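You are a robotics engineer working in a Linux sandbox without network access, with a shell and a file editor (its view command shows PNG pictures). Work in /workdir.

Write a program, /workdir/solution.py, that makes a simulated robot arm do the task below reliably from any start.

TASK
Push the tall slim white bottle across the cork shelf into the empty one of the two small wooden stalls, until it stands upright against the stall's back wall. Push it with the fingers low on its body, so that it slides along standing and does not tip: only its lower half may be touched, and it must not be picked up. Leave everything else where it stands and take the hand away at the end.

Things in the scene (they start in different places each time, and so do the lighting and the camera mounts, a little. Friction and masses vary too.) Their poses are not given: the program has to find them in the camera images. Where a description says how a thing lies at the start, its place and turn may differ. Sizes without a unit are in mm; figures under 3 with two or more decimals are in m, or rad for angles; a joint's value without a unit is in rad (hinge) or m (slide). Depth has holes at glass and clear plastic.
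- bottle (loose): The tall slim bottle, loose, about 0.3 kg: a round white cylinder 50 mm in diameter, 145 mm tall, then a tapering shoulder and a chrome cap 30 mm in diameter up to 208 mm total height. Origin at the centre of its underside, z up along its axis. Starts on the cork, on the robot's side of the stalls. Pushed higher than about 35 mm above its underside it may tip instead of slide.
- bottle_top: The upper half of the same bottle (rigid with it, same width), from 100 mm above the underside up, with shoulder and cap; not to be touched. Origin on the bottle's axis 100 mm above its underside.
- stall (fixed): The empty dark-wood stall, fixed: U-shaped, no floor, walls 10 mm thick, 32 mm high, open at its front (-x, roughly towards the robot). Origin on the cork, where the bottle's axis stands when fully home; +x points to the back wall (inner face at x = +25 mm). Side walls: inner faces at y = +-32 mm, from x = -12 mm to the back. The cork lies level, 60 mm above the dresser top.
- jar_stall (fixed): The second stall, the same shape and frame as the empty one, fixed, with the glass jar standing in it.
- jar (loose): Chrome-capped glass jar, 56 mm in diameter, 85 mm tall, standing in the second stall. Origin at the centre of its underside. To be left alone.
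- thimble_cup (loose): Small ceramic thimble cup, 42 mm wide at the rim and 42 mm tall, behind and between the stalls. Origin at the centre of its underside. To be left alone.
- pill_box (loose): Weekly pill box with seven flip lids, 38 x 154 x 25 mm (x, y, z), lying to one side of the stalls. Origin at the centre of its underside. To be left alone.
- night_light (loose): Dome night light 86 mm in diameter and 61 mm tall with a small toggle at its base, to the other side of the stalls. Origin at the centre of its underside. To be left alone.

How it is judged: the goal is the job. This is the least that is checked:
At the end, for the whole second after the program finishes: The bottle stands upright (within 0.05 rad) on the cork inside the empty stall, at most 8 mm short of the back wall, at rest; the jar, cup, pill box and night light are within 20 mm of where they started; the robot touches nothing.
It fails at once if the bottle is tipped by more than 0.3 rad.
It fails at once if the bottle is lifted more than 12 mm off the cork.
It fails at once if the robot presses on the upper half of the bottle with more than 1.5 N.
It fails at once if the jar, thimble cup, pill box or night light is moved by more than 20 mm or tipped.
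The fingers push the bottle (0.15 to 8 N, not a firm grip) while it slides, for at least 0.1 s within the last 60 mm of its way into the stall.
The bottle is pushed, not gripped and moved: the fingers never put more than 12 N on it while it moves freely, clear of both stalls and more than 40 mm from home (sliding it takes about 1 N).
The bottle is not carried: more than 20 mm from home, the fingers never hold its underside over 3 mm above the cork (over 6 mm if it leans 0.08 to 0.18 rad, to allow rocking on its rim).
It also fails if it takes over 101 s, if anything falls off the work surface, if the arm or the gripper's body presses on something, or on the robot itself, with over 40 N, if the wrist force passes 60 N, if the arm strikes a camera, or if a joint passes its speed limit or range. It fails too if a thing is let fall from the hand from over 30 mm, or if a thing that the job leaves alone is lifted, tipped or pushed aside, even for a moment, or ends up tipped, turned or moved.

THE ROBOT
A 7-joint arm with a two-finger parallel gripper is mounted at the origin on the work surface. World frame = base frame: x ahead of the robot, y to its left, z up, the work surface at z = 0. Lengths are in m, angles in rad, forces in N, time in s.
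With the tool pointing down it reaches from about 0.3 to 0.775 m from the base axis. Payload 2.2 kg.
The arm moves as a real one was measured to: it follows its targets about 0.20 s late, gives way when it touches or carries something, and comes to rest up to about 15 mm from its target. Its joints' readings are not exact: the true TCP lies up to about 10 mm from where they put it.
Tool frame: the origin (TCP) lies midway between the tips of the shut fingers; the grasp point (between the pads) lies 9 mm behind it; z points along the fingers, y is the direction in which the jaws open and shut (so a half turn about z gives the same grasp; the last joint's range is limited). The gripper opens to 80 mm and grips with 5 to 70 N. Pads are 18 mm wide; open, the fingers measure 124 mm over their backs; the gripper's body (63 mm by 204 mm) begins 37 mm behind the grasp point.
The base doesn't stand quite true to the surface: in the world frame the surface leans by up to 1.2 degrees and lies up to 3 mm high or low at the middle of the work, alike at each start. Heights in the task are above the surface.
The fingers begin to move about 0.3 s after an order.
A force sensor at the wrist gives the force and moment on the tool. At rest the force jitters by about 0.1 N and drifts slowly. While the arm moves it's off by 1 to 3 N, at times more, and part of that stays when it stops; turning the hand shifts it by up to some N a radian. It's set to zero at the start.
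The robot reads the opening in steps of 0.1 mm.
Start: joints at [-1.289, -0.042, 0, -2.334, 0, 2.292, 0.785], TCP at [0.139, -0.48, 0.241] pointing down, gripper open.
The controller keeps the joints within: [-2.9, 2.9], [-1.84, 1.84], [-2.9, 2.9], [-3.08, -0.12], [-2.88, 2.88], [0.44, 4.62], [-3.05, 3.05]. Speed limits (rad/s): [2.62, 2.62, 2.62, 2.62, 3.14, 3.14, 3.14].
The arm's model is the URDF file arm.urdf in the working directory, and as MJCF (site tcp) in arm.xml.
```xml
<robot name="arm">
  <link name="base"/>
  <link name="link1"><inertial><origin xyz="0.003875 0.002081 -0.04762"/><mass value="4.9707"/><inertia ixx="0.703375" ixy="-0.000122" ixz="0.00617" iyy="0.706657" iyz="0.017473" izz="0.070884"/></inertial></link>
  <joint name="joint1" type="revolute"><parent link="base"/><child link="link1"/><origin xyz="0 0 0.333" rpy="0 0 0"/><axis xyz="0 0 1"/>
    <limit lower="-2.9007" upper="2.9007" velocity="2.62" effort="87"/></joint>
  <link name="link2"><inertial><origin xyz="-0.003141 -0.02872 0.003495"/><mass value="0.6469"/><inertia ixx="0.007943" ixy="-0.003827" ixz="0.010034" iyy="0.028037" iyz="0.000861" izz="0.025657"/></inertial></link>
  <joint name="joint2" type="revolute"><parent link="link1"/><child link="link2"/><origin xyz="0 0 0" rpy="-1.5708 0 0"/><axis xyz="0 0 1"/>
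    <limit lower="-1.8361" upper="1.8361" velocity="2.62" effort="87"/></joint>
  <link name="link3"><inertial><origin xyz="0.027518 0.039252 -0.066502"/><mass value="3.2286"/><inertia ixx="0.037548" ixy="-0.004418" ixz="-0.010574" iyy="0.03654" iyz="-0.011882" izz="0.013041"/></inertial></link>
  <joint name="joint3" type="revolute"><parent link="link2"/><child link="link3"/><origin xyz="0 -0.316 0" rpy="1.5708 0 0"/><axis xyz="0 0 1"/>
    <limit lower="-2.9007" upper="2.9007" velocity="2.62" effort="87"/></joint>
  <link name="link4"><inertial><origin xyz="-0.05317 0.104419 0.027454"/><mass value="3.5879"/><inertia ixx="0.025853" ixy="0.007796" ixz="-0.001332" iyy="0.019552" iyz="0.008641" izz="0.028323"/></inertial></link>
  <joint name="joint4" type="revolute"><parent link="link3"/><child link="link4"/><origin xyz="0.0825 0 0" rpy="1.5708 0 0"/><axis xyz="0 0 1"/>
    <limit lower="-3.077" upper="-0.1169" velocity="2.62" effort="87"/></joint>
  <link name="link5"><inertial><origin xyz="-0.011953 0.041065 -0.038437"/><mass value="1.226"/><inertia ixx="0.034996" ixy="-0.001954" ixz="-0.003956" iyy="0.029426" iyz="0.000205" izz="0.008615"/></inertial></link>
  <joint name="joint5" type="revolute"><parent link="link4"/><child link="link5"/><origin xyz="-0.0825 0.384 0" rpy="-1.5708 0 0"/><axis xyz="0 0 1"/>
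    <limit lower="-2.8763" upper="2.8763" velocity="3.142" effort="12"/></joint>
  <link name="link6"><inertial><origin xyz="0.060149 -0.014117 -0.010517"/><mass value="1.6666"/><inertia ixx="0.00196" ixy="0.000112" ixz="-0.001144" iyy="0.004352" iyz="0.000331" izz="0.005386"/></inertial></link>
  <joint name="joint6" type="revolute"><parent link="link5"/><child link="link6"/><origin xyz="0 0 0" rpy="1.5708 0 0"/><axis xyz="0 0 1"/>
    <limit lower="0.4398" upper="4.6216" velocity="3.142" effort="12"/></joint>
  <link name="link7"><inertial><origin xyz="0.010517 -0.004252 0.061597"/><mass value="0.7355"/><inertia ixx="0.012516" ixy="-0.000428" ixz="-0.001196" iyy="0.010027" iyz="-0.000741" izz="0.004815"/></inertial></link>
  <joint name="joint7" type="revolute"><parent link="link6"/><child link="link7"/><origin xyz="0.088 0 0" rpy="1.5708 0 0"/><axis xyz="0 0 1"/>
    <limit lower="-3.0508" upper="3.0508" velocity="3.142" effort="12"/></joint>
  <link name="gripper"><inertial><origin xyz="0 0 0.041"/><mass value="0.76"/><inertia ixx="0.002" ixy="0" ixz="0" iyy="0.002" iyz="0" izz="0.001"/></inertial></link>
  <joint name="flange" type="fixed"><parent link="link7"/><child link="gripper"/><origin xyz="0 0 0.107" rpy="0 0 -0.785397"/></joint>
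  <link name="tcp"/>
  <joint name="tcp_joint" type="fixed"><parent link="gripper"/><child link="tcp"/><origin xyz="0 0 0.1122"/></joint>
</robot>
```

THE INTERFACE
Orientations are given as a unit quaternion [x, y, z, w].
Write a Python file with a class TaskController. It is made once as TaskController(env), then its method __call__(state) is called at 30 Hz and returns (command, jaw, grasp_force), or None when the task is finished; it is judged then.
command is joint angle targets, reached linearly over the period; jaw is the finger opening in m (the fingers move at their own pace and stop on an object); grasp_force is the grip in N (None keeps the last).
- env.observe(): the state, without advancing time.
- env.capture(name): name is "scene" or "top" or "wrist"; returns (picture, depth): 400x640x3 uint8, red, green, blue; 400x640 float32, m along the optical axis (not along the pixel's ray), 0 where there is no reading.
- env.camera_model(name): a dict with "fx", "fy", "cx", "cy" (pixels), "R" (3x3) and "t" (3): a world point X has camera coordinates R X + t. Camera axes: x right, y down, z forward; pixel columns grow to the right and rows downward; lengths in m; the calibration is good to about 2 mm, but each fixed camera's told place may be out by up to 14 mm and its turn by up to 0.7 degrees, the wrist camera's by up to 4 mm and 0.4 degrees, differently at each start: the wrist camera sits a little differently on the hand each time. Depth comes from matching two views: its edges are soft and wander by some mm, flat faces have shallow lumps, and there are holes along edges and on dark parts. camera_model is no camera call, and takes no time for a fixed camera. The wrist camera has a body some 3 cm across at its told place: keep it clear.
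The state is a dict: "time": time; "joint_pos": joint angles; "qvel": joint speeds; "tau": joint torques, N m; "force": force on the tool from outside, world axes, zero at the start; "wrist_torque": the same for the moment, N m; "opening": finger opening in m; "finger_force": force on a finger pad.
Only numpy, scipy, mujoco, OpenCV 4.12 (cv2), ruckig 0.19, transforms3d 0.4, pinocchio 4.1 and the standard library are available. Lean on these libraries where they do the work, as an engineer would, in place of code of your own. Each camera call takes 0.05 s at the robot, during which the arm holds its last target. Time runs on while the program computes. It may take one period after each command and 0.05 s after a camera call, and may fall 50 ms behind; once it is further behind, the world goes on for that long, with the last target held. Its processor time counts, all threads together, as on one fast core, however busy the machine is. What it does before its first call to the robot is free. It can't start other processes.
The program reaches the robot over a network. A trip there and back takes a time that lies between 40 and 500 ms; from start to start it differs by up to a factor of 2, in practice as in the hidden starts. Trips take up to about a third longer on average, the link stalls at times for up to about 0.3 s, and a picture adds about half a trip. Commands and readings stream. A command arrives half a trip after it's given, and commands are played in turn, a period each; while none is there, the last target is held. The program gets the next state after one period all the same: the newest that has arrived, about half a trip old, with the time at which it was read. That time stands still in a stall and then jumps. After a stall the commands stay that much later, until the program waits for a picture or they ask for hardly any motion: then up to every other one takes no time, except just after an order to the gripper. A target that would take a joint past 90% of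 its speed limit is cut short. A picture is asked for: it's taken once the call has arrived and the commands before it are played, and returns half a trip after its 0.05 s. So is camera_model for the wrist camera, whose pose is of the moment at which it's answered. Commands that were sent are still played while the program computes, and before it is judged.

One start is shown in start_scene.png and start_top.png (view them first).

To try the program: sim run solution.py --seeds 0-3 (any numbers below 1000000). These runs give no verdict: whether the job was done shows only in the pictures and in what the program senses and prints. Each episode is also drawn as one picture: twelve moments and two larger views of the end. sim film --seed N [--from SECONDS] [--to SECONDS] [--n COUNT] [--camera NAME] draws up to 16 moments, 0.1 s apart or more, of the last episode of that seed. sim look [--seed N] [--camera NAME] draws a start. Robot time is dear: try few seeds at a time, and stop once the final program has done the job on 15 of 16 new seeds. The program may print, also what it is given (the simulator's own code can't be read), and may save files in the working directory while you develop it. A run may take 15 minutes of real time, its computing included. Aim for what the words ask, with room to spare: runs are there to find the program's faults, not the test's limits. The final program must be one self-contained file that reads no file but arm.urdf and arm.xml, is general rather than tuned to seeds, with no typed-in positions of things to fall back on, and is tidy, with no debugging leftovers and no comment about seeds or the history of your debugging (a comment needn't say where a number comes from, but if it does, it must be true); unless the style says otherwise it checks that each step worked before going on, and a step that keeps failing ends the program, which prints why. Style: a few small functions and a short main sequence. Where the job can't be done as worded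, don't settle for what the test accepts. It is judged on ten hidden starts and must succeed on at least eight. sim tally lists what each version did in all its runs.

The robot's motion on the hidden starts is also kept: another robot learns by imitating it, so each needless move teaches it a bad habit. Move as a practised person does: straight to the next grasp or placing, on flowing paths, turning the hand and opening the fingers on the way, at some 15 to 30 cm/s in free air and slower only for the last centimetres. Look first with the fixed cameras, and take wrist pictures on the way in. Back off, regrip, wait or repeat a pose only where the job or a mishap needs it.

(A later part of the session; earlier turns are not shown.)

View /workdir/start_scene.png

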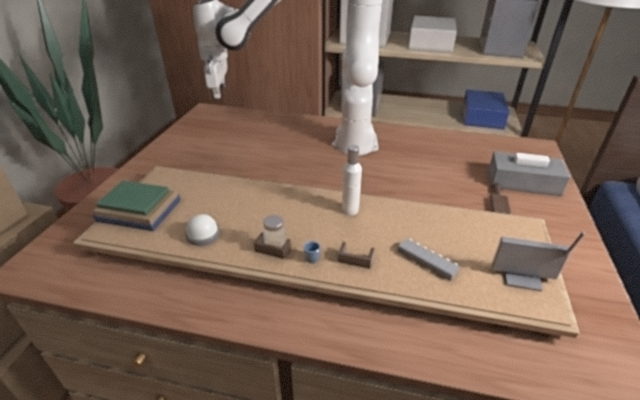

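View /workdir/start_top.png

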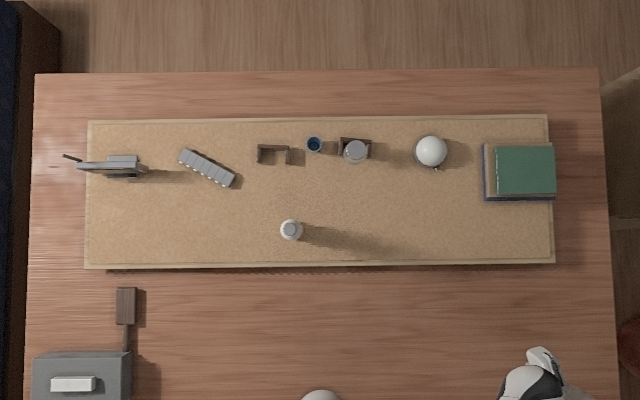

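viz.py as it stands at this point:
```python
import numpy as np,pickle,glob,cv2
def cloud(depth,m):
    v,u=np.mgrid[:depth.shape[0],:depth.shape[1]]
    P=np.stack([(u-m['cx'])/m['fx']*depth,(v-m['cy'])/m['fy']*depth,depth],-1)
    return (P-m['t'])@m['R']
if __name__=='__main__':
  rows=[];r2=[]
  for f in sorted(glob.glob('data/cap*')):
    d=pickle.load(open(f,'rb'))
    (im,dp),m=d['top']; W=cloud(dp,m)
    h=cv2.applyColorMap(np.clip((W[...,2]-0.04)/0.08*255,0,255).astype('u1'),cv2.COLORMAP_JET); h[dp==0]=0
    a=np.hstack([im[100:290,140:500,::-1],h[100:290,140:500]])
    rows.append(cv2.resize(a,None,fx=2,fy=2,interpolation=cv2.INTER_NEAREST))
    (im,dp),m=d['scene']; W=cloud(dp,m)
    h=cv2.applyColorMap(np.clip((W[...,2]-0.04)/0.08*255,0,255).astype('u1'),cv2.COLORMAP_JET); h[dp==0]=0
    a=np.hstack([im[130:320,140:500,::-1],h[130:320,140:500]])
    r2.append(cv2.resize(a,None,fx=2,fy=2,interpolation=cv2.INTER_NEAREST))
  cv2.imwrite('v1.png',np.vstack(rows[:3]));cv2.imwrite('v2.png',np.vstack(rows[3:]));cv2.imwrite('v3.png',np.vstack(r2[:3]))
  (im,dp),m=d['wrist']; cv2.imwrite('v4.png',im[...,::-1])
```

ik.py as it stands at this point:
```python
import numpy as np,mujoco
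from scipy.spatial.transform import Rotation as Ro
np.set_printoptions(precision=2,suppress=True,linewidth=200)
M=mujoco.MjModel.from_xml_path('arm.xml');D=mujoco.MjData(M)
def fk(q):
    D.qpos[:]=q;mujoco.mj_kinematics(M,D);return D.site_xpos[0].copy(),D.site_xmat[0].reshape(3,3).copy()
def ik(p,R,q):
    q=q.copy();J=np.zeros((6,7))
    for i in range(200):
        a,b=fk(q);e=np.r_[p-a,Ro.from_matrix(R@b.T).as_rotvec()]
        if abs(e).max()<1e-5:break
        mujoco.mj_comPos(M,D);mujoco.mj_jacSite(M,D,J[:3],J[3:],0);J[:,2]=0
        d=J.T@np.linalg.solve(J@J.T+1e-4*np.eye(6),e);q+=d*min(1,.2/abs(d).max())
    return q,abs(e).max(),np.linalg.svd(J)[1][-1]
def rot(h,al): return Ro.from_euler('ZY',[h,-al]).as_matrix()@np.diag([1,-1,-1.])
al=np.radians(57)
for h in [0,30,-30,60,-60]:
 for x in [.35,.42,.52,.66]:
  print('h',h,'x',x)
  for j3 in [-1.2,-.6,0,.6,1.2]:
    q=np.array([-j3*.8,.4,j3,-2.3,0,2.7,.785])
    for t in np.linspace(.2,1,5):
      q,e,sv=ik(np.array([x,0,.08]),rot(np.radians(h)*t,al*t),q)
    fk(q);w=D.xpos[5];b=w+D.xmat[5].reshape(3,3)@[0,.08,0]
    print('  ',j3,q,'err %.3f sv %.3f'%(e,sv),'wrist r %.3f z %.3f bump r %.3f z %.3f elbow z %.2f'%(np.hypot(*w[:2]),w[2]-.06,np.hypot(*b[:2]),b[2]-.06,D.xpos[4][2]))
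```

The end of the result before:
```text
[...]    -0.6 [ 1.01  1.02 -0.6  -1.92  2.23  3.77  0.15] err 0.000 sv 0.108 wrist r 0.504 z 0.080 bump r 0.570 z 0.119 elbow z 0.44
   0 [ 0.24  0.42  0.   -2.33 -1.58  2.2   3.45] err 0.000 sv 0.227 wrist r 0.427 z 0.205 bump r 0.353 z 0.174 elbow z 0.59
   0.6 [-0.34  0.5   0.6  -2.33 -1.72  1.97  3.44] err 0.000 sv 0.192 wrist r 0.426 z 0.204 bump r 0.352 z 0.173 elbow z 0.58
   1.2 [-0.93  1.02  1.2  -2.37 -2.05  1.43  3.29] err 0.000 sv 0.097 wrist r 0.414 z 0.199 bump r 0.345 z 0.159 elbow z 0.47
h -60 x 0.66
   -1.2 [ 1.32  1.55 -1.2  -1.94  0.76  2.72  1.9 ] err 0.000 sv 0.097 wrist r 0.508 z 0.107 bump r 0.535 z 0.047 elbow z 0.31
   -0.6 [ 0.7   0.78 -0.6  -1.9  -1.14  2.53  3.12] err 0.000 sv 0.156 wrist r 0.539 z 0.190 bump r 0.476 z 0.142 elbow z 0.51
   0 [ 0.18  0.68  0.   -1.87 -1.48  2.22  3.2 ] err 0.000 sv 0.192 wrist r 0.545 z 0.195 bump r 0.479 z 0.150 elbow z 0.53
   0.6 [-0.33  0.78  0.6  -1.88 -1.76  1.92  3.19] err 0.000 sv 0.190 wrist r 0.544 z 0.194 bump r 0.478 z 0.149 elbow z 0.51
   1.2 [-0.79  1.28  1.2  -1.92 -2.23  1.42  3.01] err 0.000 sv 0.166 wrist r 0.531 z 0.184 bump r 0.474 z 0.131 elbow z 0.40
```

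```bash
cd /workdir; cat > ik2.py <<'E'
exec(open('ik.py').read().split('al=np.rad')[0])
def rot(h,al,ro): return Ro.from_euler('ZXY',[h,-ro,-al]).as_matrix()@np.diag([1,-1,-1.])
for al,ro in [(48,6)]:
 al,ro=np.radians([al,ro]); R=rot(0,al,ro); print('cam',R@[.0818,-.0212,-.0912], 'body',[R@[-.0315,s*.102,-.046] for s in (1,-1)])
 for (x,y,h) in [(.41,0,0),(.45,0,0),(.72,.1,15),(.72,.1,-15),(.72,-.1,15),(.72,-.1,-15),(.5,-.1,35),(.6,-.1,45),(.62,-.1,55),(.64,.05,45),(.66,.1,40),(.5,.1,-35),(.6,.1,-45),(.62,.1,-55),(.64,-.05,-45)]:
  print(x,y,h)
  for j3 in [-.6,-.3,0,.3,.6]:
    q=np.array([-j3*.8,.7,j3,-2.3,0,4.,.785])
    for t in np.linspace(0,1,8):
      q,e,sv=ik(np.array([.55+(x-.55)*t,y*t,.08]),rot(np.radians(h)*t,al,ro),q)
    fk(q);w=D.xpos[5];b=w+D.xmat[5].reshape(3,3)@[0,.085,0]
    print('  ',j3,q,'err %.3f sv %.3f'%(e,sv),'wrist r %.3f clr %.3f bump x %.3f clr %.3f'%(np.hypot(*w[:2]),w[2]-.12,b[0],b[2]-.11))
E
python ik2.py | sed 's/^/ /'; python - <<'E'
import sys; sys.path.insert(0,'/workdir')
import numpy as np,pickle,glob,mujoco,os
os.chdir('/workdir')
from viz import cloud
M=mujoco.MjModel.from_xml_path('arm.xml');D=mujoco.MjData(M)
for f in sorted(glob.glob('data/cap*')):
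    d=pickle.load(open(f,'rb'))
    D.qpos[:]=d['state']['joint_pos'];mujoco.mj_kinematics(M,D)
    p=D.site_xpos[0];R=D.site_xmat[0].reshape(3,3)
    (im,dp),m=d['wrist'];W=((cloud(dp,m)-p)@R)[(dp>0)&(dp<.135)]*1000
    for sg in(1,-1):
      o=''
      for z0 in (-8,-16,-24,-32):
        P=W[(W[:,1]*sg>0)&(W[:,2]>z0)&(W[:,2]<z0+8)]
        if len(P)>9:o+=' | z%d y %s x %s'%(z0,np.percentile(P[:,1],[2,98]).round(),np.percentile(P[:,0],[2,60]).round())
      print(o,np.percentile(W[W[:,1]*sg>0][:,2],97).round(1))
E
```

```text
 cam [-0.01  0.03  0.12] body [array([-0.06, -0.1 ,  0.02]), array([-0.06,  0.1 , -0.  ])]
 0.41 0 0
    -0.6 [ 0.71  0.71 -0.6  -2.91 -0.03  4.32  1.15] err 0.000 sv 0.122 wrist r 0.193 clr 0.048 bump x 0.172 clr 0.028
    -0.3 [ 0.39  0.62 -0.3  -2.91  0.07  4.32  0.91] err 0.000 sv 0.150 wrist r 0.189 clr 0.042 bump x 0.182 clr 0.036
    0 [ 0.08  0.59  0.   -2.9   0.14  4.33  0.71] err 0.000 sv 0.153 wrist r 0.189 clr 0.040 bump x 0.193 clr 0.046
    0.3 [-0.23  0.62  0.3  -2.9   0.21  4.36  0.51] err 0.000 sv 0.143 wrist r 0.193 clr 0.041 bump x 0.206 clr 0.059
    0.6 [-0.56  0.73  0.6  -2.88  0.27  4.41  0.27] err 0.000 sv 0.119 wrist r 0.203 clr 0.045 bump x 0.224 clr 0.078
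 0.45 0 0
    -0.6 [ 0.67  0.69 -0.6  -2.81 -0.05  4.21  1.13] err 0.000 sv 0.141 wrist r 0.233 clr 0.048 bump x 0.213 clr 0.028
    -0.3 [ 0.37  0.6  -0.3  -2.81  0.06  4.21  0.89] err 0.000 sv 0.169 wrist r 0.229 clr 0.042 bump x 0.223 clr 0.037
    0 [ 0.07  0.58  0.   -2.81  0.14  4.22  0.69] err 0.000 sv 0.172 wrist r 0.229 clr 0.040 bump x 0.234 clr 0.047
    0.3 [-0.23  0.61  0.3  -2.8   0.22  4.25  0.49] err 0.000 sv 0.164 wrist r 0.233 clr 0.041 bump x 0.247 clr 0.061
    0.6 [-0.53  0.7   0.6  -2.78  0.3   4.3   0.26] err 0.000 sv 0.139 wrist r 0.242 clr 0.045 bump x 0.265 clr 0.079
 0.72 0.1 15
    -0.6 [ 0.52  0.94 -0.6  -1.85 -0.65  3.71  1.56] err 0.000 sv 0.106 wrist r 0.535 clr 0.066 bump x 0.482 clr 0.026
    -0.3 [ 0.32  0.85 -0.3  -1.91 -0.4   3.64  1.14] err 0.000 sv 0.119 wrist r 0.515 clr 0.048 bump x 0.476 clr 0.028
    0 [ 0.12  0.82  0.   -1.94 -0.08  3.61  0.69] err 0.000 sv 0.148 wrist r 0.505 clr 0.040 bump x 0.485 clr 0.048
    0.3 [-0.08  0.85  0.3  -1.93  0.25  3.62  0.22] err 0.000 sv 0.132 wrist r 0.510 clr 0.046 bump x 0.510 clr 0.082
    0.6 [-0.28  0.93  0.6  -1.88  0.55  3.67 -0.24] err 0.000 sv 0.108 wrist r 0.528 clr 0.064 bump x 0.545 clr 0.123
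 0.72 0.1 -15
    -0.6 [ 0.86  1.03 -0.6  -1.79  1.05  3.34  0.57] err 0.005 sv 0.006 wrist r 0.541 clr 0.038 bump x 0.543 clr 0.053
    -0.3 [ 0.62  1.01 -0.3  -1.49  1.79  3.52 -0.38] err 0.000 sv 0.026 wrist r 0.613 clr 0.072 bump x 0.625 clr 0.136
    0 [ 0.4   0.98  0.   -1.51  1.52  3.68 -0.31] err 0.000 sv 0.053 wrist r 0.608 clr 0.068 bump x 0.620 clr 0.130
    0.3 [ 0.18  1.01  0.3  -1.49  1.37  3.84 -0.37] err 0.000 sv 0.076 wrist r 0.612 clr 0.071 bump x 0.624 clr 0.135
    0.6 [-0.03  1.1   0.6  -1.46  1.22  4.   -0.47] err 0.000 sv 0.092 wrist r 0.619 clr 0.077 bump x 0.631 clr 0.144
 0.72 -0.1 15
    -0.6 [ 0.11  1.02 -0.6  -1.65 -1.02  3.88  1.69] err 0.000 sv 0.099 wrist r 0.581 clr 0.073 bump x 0.487 clr 0.028
    -0.3 [-0.11  0.92 -0.3  -1.71 -1.03  3.73  1.46] err 0.000 sv 0.082 wrist r 0.565 clr 0.061 bump x 0.479 clr 0.025
    0 [-0.33  0.88  0.   -1.79 -0.91  3.61  1.15] err 0.000 sv 0.069 wrist r 0.545 clr 0.049 bump x 0.476 clr 0.028
    0.3 [-0.54  0.88  0.3  -1.88 -0.59  3.53  0.67] err 0.000 sv 0.082 wrist r 0.520 clr 0.040 bump x 0.486 clr 0.048
    0.6 [-0.71  0.93  0.6  -1.94 -0.04  3.5   0.01] err 0.000 sv 0.120 wrist r 0.510 clr 0.053 bump x 0.525 clr 0.100
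 0.72 -0.1 -15
    -0.6 [ 0.38  0.92 -0.6  -1.94 -0.19  3.55  1.38] err 0.000 sv 0.121 wrist r 0.512 clr 0.057 bump x 0.492 clr 0.025
    -0.3 [ 0.21  0.86 -0.3  -1.93  0.27  3.56  0.81] err 0.000 sv 0.124 wrist r 0.509 clr 0.041 bump x 0.528 clr 0.041
    0 [ 0.01  0.85  0.   -1.87  0.63  3.61  0.32] err 0.000 sv 0.093 wrist r 0.525 clr 0.044 bump x 0.570 clr 0.074
    0.3 [-0.21  0.89  0.3  -1.8   0.84  3.7  -0.07] err 0.000 sv 0.089 wrist r 0.546 clr 0.056 bump x 0.602 clr 0.107
    0.6 [-0.43  0.99  0.6  -1.73  0.92  3.82 -0.36] err 0.000 sv 0.101 wrist r 0.565 clr 0.071 bump x 0.624 clr 0.135
 0.5 -0.1 35
    -0.6 [ 0.01  0.8  -0.6  -2.32 -1.14  4.29  1.01] err 0.000 sv 0.176 wrist r 0.402 clr 0.045 bump x 0.269 clr 0.032
    -0.3 [-0.3   0.69 -0.3  -2.35 -1.2   4.1   0.89] err 0.000 sv 0.151 wrist r 0.392 clr 0.042 bump x 0.266 clr 0.037
    0 [-0.61  0.66  0.   -2.37 -1.23  3.94  0.79] err 0.000 sv 0.125 wrist r 0.383 clr 0.041 bump x 0.265 clr 0.042
    0.3 [-0.93  0.68  0.3  -2.4  -1.23  3.78  0.66] err 0.000 sv 0.095 wrist r 0.373 clr 0.040 bump x 0.265 clr 0.049
    0.6 [-1.24  0.76  0.6  -2.46 -1.13  3.6   0.43] err 0.000 sv 0.064 wrist r 0.356 clr 0.042 bump x 0.268 clr 0.065
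 0.6 -0.1 45
    -0.6 [-0.02  1.   -0.6  -1.77 -1.35  4.29  1.35] err 0.000 sv 0.136 wrist r 0.551 clr 0.056 bump x 0.407 clr 0.025
    -0.3 [-0.27  0.9  -0.3  -1.78 -1.52  4.1   1.31] err 0.000 sv 0.123 wrist r 0.548 clr 0.054 bump x 0.404 clr 0.025
    0 [-0.53  0.87  0.   -1.78 -1.7   3.93  1.32] err 0.000 sv 0.104 wrist r 0.549 clr 0.055 bump x 0.405 clr 0.025
    0.3 [-0.78  0.9   0.3  -1.75 -1.94  3.76  1.42] err 0.000 sv 0.083 wrist r 0.556 clr 0.059 bump x 0.412 clr 0.025
    0.6 [-0.99  1.    0.6  -1.68 -2.38  3.62  1.73] err 0.000 sv 0.078 wrist r 0.576 clr 0.075 bump x 0.439 clr 0.029
 0.62 -0.1 55
    -0.6 [-0.07  1.13 -0.6  -1.47 -1.49  4.38  1.46] err 0.000 sv 0.109 wrist r 0.614 clr 0.061 bump x 0.466 clr 0.025
    -0.3 [-0.28  1.04 -0.3  -1.46 -1.72  4.21  1.47] err 0.000 sv 0.104 wrist r 0.614 clr 0.061 bump x 0.467 clr 0.025
    0 [-0.5   1.01  0.   -1.44 -1.97  4.06  1.54] err 0.000 sv 0.097 wrist r 0.619 clr 0.065 bump x 0.474 clr 0.025
    0.3 [-0.7   1.05  0.3  -1.4  -2.27  3.93  1.7 ] err 0.000 sv 0.092 wrist r 0.628 clr 0.073 bump x 0.489 clr 0.028
    0.6 [-0.87  1.13  0.6  -1.35 -2.67  3.85  1.94] err 0.000 sv 0.098 wrist r 0.639 clr 0.088 bump x 0.516 clr 0.037
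 0.64 0.05 45
    -0.6 [ 0.28  0.96 -0.6  -1.84 -1.16  4.15  1.43] err 0.000 sv 0.134 wrist r 0.537 clr 0.059 bump x 0.452 clr 0.025
    -0.3 [ 0.03  0.86 -0.3  -1.87 -1.27  3.97  1.31] err 0.000 sv 0.115 wrist r 0.528 clr 0.054 bump x 0.443 clr 0.025
    0 [-0.24  0.82  0.   -1.9  -1.35  3.8   1.21] err 0.000 sv 0.090 wrist r 0.520 clr 0.050 bump x 0.437 clr 0.026
    0.3 [-0.51  0.85  0.3  -1.92 -1.41  3.63  1.11] err 0.000 sv 0.058 wrist r 0.512 clr 0.047 bump x 0.431 clr 0.029
    0.6 [-0.78  0.94  0.6  -1.98 -1.38  3.44  0.89] err 0.000 sv 0.019 wrist r 0.496 clr 0.042 bump x 0.421 clr 0.037
 0.66 0.1 40
    -0.6 [ 0.4   0.95 -0.6  -1.85 -1.04  4.04  1.48] err 0.000 sv 0.128 wrist r 0.535 clr 0.062 bump x 0.463 clr 0.025
    -0.3 [ 0.15  0.85 -0.3  -1.9  -1.08  3.88  1.3 ] err 0.000 sv 0.110 wrist r 0.522 clr 0.054 bump x 0.451 clr 0.025
    0 [-0.11  0.81  0.   -1.94 -1.06  3.73  1.1 ] err 0.000 sv 0.089 wrist r 0.507 clr 0.047 bump x 0.440 clr 0.029
    0.3 [-0.36  0.82  0.3  -2.01 -0.93  3.6   0.81] err 0.000 sv 0.074 wrist r 0.487 clr 0.041 bump x 0.431 clr 0.041
    0.6 [-0.58  0.88  0.6  -2.11 -0.52  3.51  0.28] err 0.000 sv 0.094 wrist r 0.462 clr 0.045 bump x 0.434 clr 0.077
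 0.5 0.1 -35
    -0.6 [ 1.23  0.86 -0.6  -2.14  2.    3.59  0.12] err 0.000 sv 0.063 wrist r 0.456 clr 0.049 bump x 0.434 clr 0.091
    -0.3 [ 0.95  0.75 -0.3  -2.19  1.7   3.78  0.31] err 0.000 sv 0.093 wrist r 0.440 clr 0.044 bump x 0.418 clr 0.075
    0 [ 0.64  0.71  0.   -2.2   1.56  3.96  0.33] err 0.000 sv 0.124 wrist r 0.438 clr 0.043 bump x 0.416 clr 0.073
    0.3 [ 0.34  0.75  0.3  -2.19  1.45  4.13  0.31] err 0.000 sv 0.150 wrist r 0.440 clr 0.044 bump x 0.418 clr 0.075
    0.6 [ 0.04  0.85  0.6  -2.18  1.33  4.34  0.26] err 0.000 sv 0.169 wrist r 0.445 clr 0.045 bump x 0.423 clr 0.079
 0.6 0.1 -45
    -0.6 [ 0.92  1.09 -0.6  -1.45  2.63  3.82 -0.58] err 0.000 sv 0.104 wrist r 0.621 clr 0.084 bump x 0.603 clr 0.154
    -0.3 [ 0.74  1.   -0.3  -1.51  2.24  3.92 -0.33] err 0.000 sv 0.099 wrist r 0.608 clr 0.069 bump x 0.597 clr 0.131
    0 [ 0.52  0.97  0.   -1.55  1.94  4.05 -0.18] err 0.000 sv 0.106 wrist r 0.599 clr 0.061 bump x 0.591 clr 0.117
    0.3 [ 0.29  0.99  0.3  -1.57  1.71  4.21 -0.11] err 0.000 sv 0.114 wrist r 0.594 clr 0.058 bump x 0.587 clr 0.111
    0.6 [ 0.06  1.09  0.6  -1.57  1.49  4.39 -0.1 ] err 0.000 sv 0.120 wrist r 0.594 clr 0.058 bump x 0.587 clr 0.110
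 0.62 0.1 -55
    -0.6 [ 0.78  1.26 -0.6  -1.08  2.8   4.08 -0.67] err 0.000 sv 0.079 wrist r 0.675 clr 0.089 bump x 0.652 clr 0.160
    -0.3 [ 0.64  1.18 -0.3  -1.11  2.45  4.14 -0.49] err 0.000 sv 0.077 wrist r 0.669 clr 0.078 bump x 0.653 clr 0.145
    0 [ 0.48  1.15  0.   -1.15  2.14  4.23 -0.35] err 0.000 sv 0.078 wrist r 0.663 clr 0.070 bump x 0.651 clr 0.133
    0.3 [ 0.3   1.17  0.3  -1.18  1.86  4.35 -0.26] err 0.000 sv 0.080 wrist r 0.658 clr 0.065 bump x 0.649 clr 0.125
    0.6 [ 0.13  1.25  0.6  -1.19  1.6   4.5  -0.23] err 0.000 sv 0.081 wrist r 0.656 clr 0.064 bump x 0.648 clr 0.122
 0.64 -0.05 -45
    -0.6 [ 0.69  1.05 -0.6  -1.54  2.46  3.62 -0.6 ] err 0.000 sv 0.075 wrist r 0.605 clr 0.085 bump x 0.643 clr 0.155
    -0.3 [ 0.5   0.95 -0.3  -1.62  1.98  3.74 -0.26] err 0.000 sv 0.074 wrist r 0.585 clr 0.065 bump x 0.635 clr 0.125
    0 [ 0.26  0.92  0.   -1.66  1.71  3.89 -0.15] err 0.000 sv 0.093 wrist r 0.577 clr 0.060 bump x 0.629 clr 0.115
    0.3 [ 0.01  0.95  0.3  -1.66  1.51  4.06 -0.14] err 0.000 sv 0.111 wrist r 0.576 clr 0.059 bump x 0.629 clr 0.114
    0.6 [-0.22  1.05  0.6  -1.65  1.33  4.25 -0.18] err 0.000 sv 0.122 wrist r 0.579 clr 0.061 bump x 0.631 clr 0.118
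 | z-8 y [41. 59.] x [-23.   5.] | z-16 y [41. 60.] x [-13.   6.] | z-24 y [41. 58.] x [-11.   2.] | z-32 y [52. 62.] x [-8.  5.] -3.3
 | z-8 y [-59. -38.] x [-23.   6.] | z-16 y [-54. -38.] x [-18.   7.] | z-24 y [-55. -38.] x [-11.   3.] | z-32 y [-61. -49.] x [-8.  7.] -4.9
 | z-8 y [40. 57.] x [-17.   3.] | z-16 y [40. 59.] x [-15.   4.] | z-24 y [41. 58.] x [-12.   1.] | z-32 y [52. 62.] x [-9.  4.] -1.9
 | z-8 y [-59. -40.] x [-24.   5.] | z-16 y [-55. -40.] x [-14.   5.] | z-24 y [-58. -41.] x [-12.   2.] | z-32 y [-63. -52.] x [-8.  6.] -2.9
 | z-8 y [37. 57.] x [-18.   6.] | z-16 y [37. 53.] x [-11.   7.] | z-24 y [37. 54.] x [-10.   3.] | z-32 y [48. 59.] x [-8.  6.] -3.2
 | z-8 y [-60. -43.] x [-23.   6.] | z-16 y [-58. -43.] x [-12.   7.] | z-24 y [-60. -43.] x [-10.   4.] | z-32 y [-65. -54.] x [-8.  7.] -4.2
 | z-8 y [40. 60.] x [-19.   7.] | z-16 y [40. 60.] x [-12.   8.] | z-24 y [40. 57.] x [-8.  4.] | z-32 y [51. 61.] x [-7.  7.] -3.6
 | z-8 y [-65. -40.] x [-24.   9.] | z-16 y [-55. -40.] x [-13.   9.] | z-24 y [-56. -40.] x [-9.  5.] | z-32 y [-62. -50.] x [-7.  8.] -4.7
 | z-8 y [40. 56.] x [-10.   8.] | z-16 y [40. 56.] x [-10.   5.] | z-24 y [49. 60.] x [-10.   5.] | z-32 y [49. 62.] x [-7.  9.] 0.4
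 | z-8 y [-57. -40.] x [-19.   9.] | z-16 y [-55. -40.] x [-11.   6.] | z-24 y [-64. -49.] x [-11.   6.] | z-32 y [-66. -52.] x [-8. 10.] -0.6
 | z-8 y [40. 58.] x [-8. 10.] | z-16 y [40. 57.] x [-8.  8.] | z-24 y [49. 60.] x [-8.  7.] | z-32 y [53. 62.] x [-6.  9.] -1.1
 | z-8 y [-58. -39.] x [-19.  11.] | z-16 y [-55. -39.] x [-9.  9.] | z-24 y [-64. -47.] x [-10.   9.] | z-32 y [-67. -51.] x [-6. 12.] -2.3
```

```bash
cd /workdir; cat > ident.py <<'E'
import numpy as np,mujoco,pickle,time
from scipy.spatial.transform import Rotation as Ro
M=mujoco.MjModel.from_xml_path('arm.xml');D=mujoco.MjData(M)
def fk(q):
    D.qpos[:]=q;mujoco.mj_kinematics(M,D);return D.site_xpos[0].copy(),D.site_xmat[0].reshape(3,3).copy()
def ik(p,R,q):
    q=q.copy();J=np.zeros((6,7))
    for i in range(100):
        a,b=fk(q);e=np.r_[p-a,Ro.from_matrix(R@b.T).as_rotvec()]
        if abs(e).max()<1e-5:break
        mujoco.mj_comPos(M,D);mujoco.mj_jacSite(M,D,J[:3],J[3:],0);J[:,2]=0
        d=J.T@np.linalg.solve(J@J.T+1e-4*np.eye(6),e);q+=d*min(1,.2/abs(d).max())
    return q
def rot(h): return Ro.from_euler('ZXY',[h,-6,-49],degrees=True).as_matrix()@np.diag([1,-1,-1.])
class TaskController:
    def __init__(s,env):
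        q0=np.array([-1.289,-0.042,0,-2.334,0,2.292,0.785])
        W=[((.38,-.33,.13,-30),2.5),((.48,-.36,.13,-20),2),((.52,-.30,.15,0),2),((.40,-.32,.13,-35),2),((.44,-.34,.13,-35),2.5)]
        q=ik(np.array(W[0][0][:3]),rot(W[0][0][3]),np.array([-.7,.7,0,-2.5,0,4,.785]))
        mj=lambda T:(lambda u:u**3*(10-15*u+6*u*u))(np.linspace(0,1,int(T*30)))
        Q=[q0+(q-q0)*u for u in mj(2.5)]+[q]*35
        for (a,_),(b,T) in zip(W,W[1:]):
            for u in mj(T):
                w=np.array(a)+(np.array(b)-a)*u;q=ik(w[:3],rot(w[3]),q);Q.append(q)
            Q+=[q]*35
        s.Q=Q;s.log=[];s.env=env
    def __call__(s,st):
        k=len(s.log)
        if k==len(s.Q):
            pickle.dump((s.log,s.Q),open(f'data/id_{time.time():.3f}.pkl','wb'));return None
        s.log.append(st);return s.Q[k],0.034,None
E
sim run ident.py --seeds 0-1; cat > plot.py <<'E'
import numpy as np,cv2
def plot(panels,fn,W=1400,H=150):
    out=[]
    cols=[(0,0,220),(0,150,0),(220,0,0),(0,150,200),(150,0,150),(150,150,0),(0,0,0)]
    for name,t,Y in panels:
        Y=np.array(Y,float).reshape(len(t),-1);im=np.full((H,W,3),255,'u1');lo,hi=np.nanmin(Y),np.nanmax(Y)+1e-9;t=np.array(t)
        X=(t-t[0])/(t[-1]-t[0])*(W-1);f=lambda y:(H-5-(y-lo)/(hi-lo)*(H-10))
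        for s in range(int(t[0])+1,int(t[-1])+1):
            x=int((s-t[0])/(t[-1]-t[0])*(W-1));cv2.line(im,(x,0),(x,H),(225,)*3);cv2.putText(im,str(s),(x,H-3),0,.35,(99,)*3)
        if lo<0<hi:cv2.line(im,(0,int(f(0))),(W,int(f(0))),(170,)*3)
        for i in range(Y.shape[1]):cv2.polylines(im,[np.c_[X,f(Y[:,i])].astype('i4')],False,cols[i%7],1,cv2.LINE_AA)
        cv2.putText(im,f'{name} [{lo:.3g},{hi:.3g}]',(5,14),0,.5,(0,0,0));im[-1]=0;out.append(im)
    cv2.imwrite(fn,np.vstack(out))
E
cat > an.py <<'E'
import pickle,glob,numpy as np
from plot import plot
from ident import fk
P=[]
for n,f in enumerate(sorted(glob.glob('data/id*'))):
    L,Q=pickle.load(open(f,'rb'));Q=np.array(Q);t=np.array([s['time'] for s in L]);q=np.array([s['joint_pos'] for s in L]);tc=np.arange(len(Q))/30
    best=min((np.abs(np.array([np.interp(t-d,tc,Q[:,j]) for j in range(7)]).T-q)[:100].mean(),d) for d in np.arange(0,1,.01));print(best,t[:8],t[-1],tc[-1])
    Qd=np.array([np.interp(t-best[1],tc,Q[:,j]) for j in range(7)]).T
    k=np.arange(len(t))/30
    if n==0:
      for j in range(7):P.append((f'j{j+1} err mrad, vel',k[80:],np.c_[(q-Qd)[80:,j]*1000,np.gradient(Qd[:,j])[80:]*30*30]))
    P.append(('tcp err',k[80:],[(fk(a)[0]-fk(b)[0])*1000 for a,b in zip(q,Qd)][80:]))
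    P.append(('force',k[80:],[s['force'] for s in L][80:]))
    P.append(('t',k[80:],(t-k)[80:]))
plot(P,'v1.png',H=120)
E
python an.py
```

View /workdir/v1.png

```text
seed 0: ran (18.22 s)
  peaks (forces smoothed over 0.04 s; joint_speed as a share of its limit): {'wrist_N': 0.62, 'joint_speed': 0.41}
seed 1: ran (18.22 s)
  peaks (forces smoothed over 0.04 s; joint_speed as a share of its limit): {'wrist_N': 0.61, 'joint_speed': 0.41}
seed 0 drawn, picture: /workdir/pics/film_8_0.png
seed 1 drawn, picture: /workdir/pics/film_8_1.png
2 run
(np.float64(0.006949700742690895), np.float64(0.33)) [0.     0.     0.     0.025  0.0583 0.0917 0.125  0.1583] 16.725 16.8
(np.float64(0.006948908773237415), np.float64(0.33)) [0.     0.     0.     0.025  0.0583 0.0917 0.125  0.1583] 16.725 16.8
```

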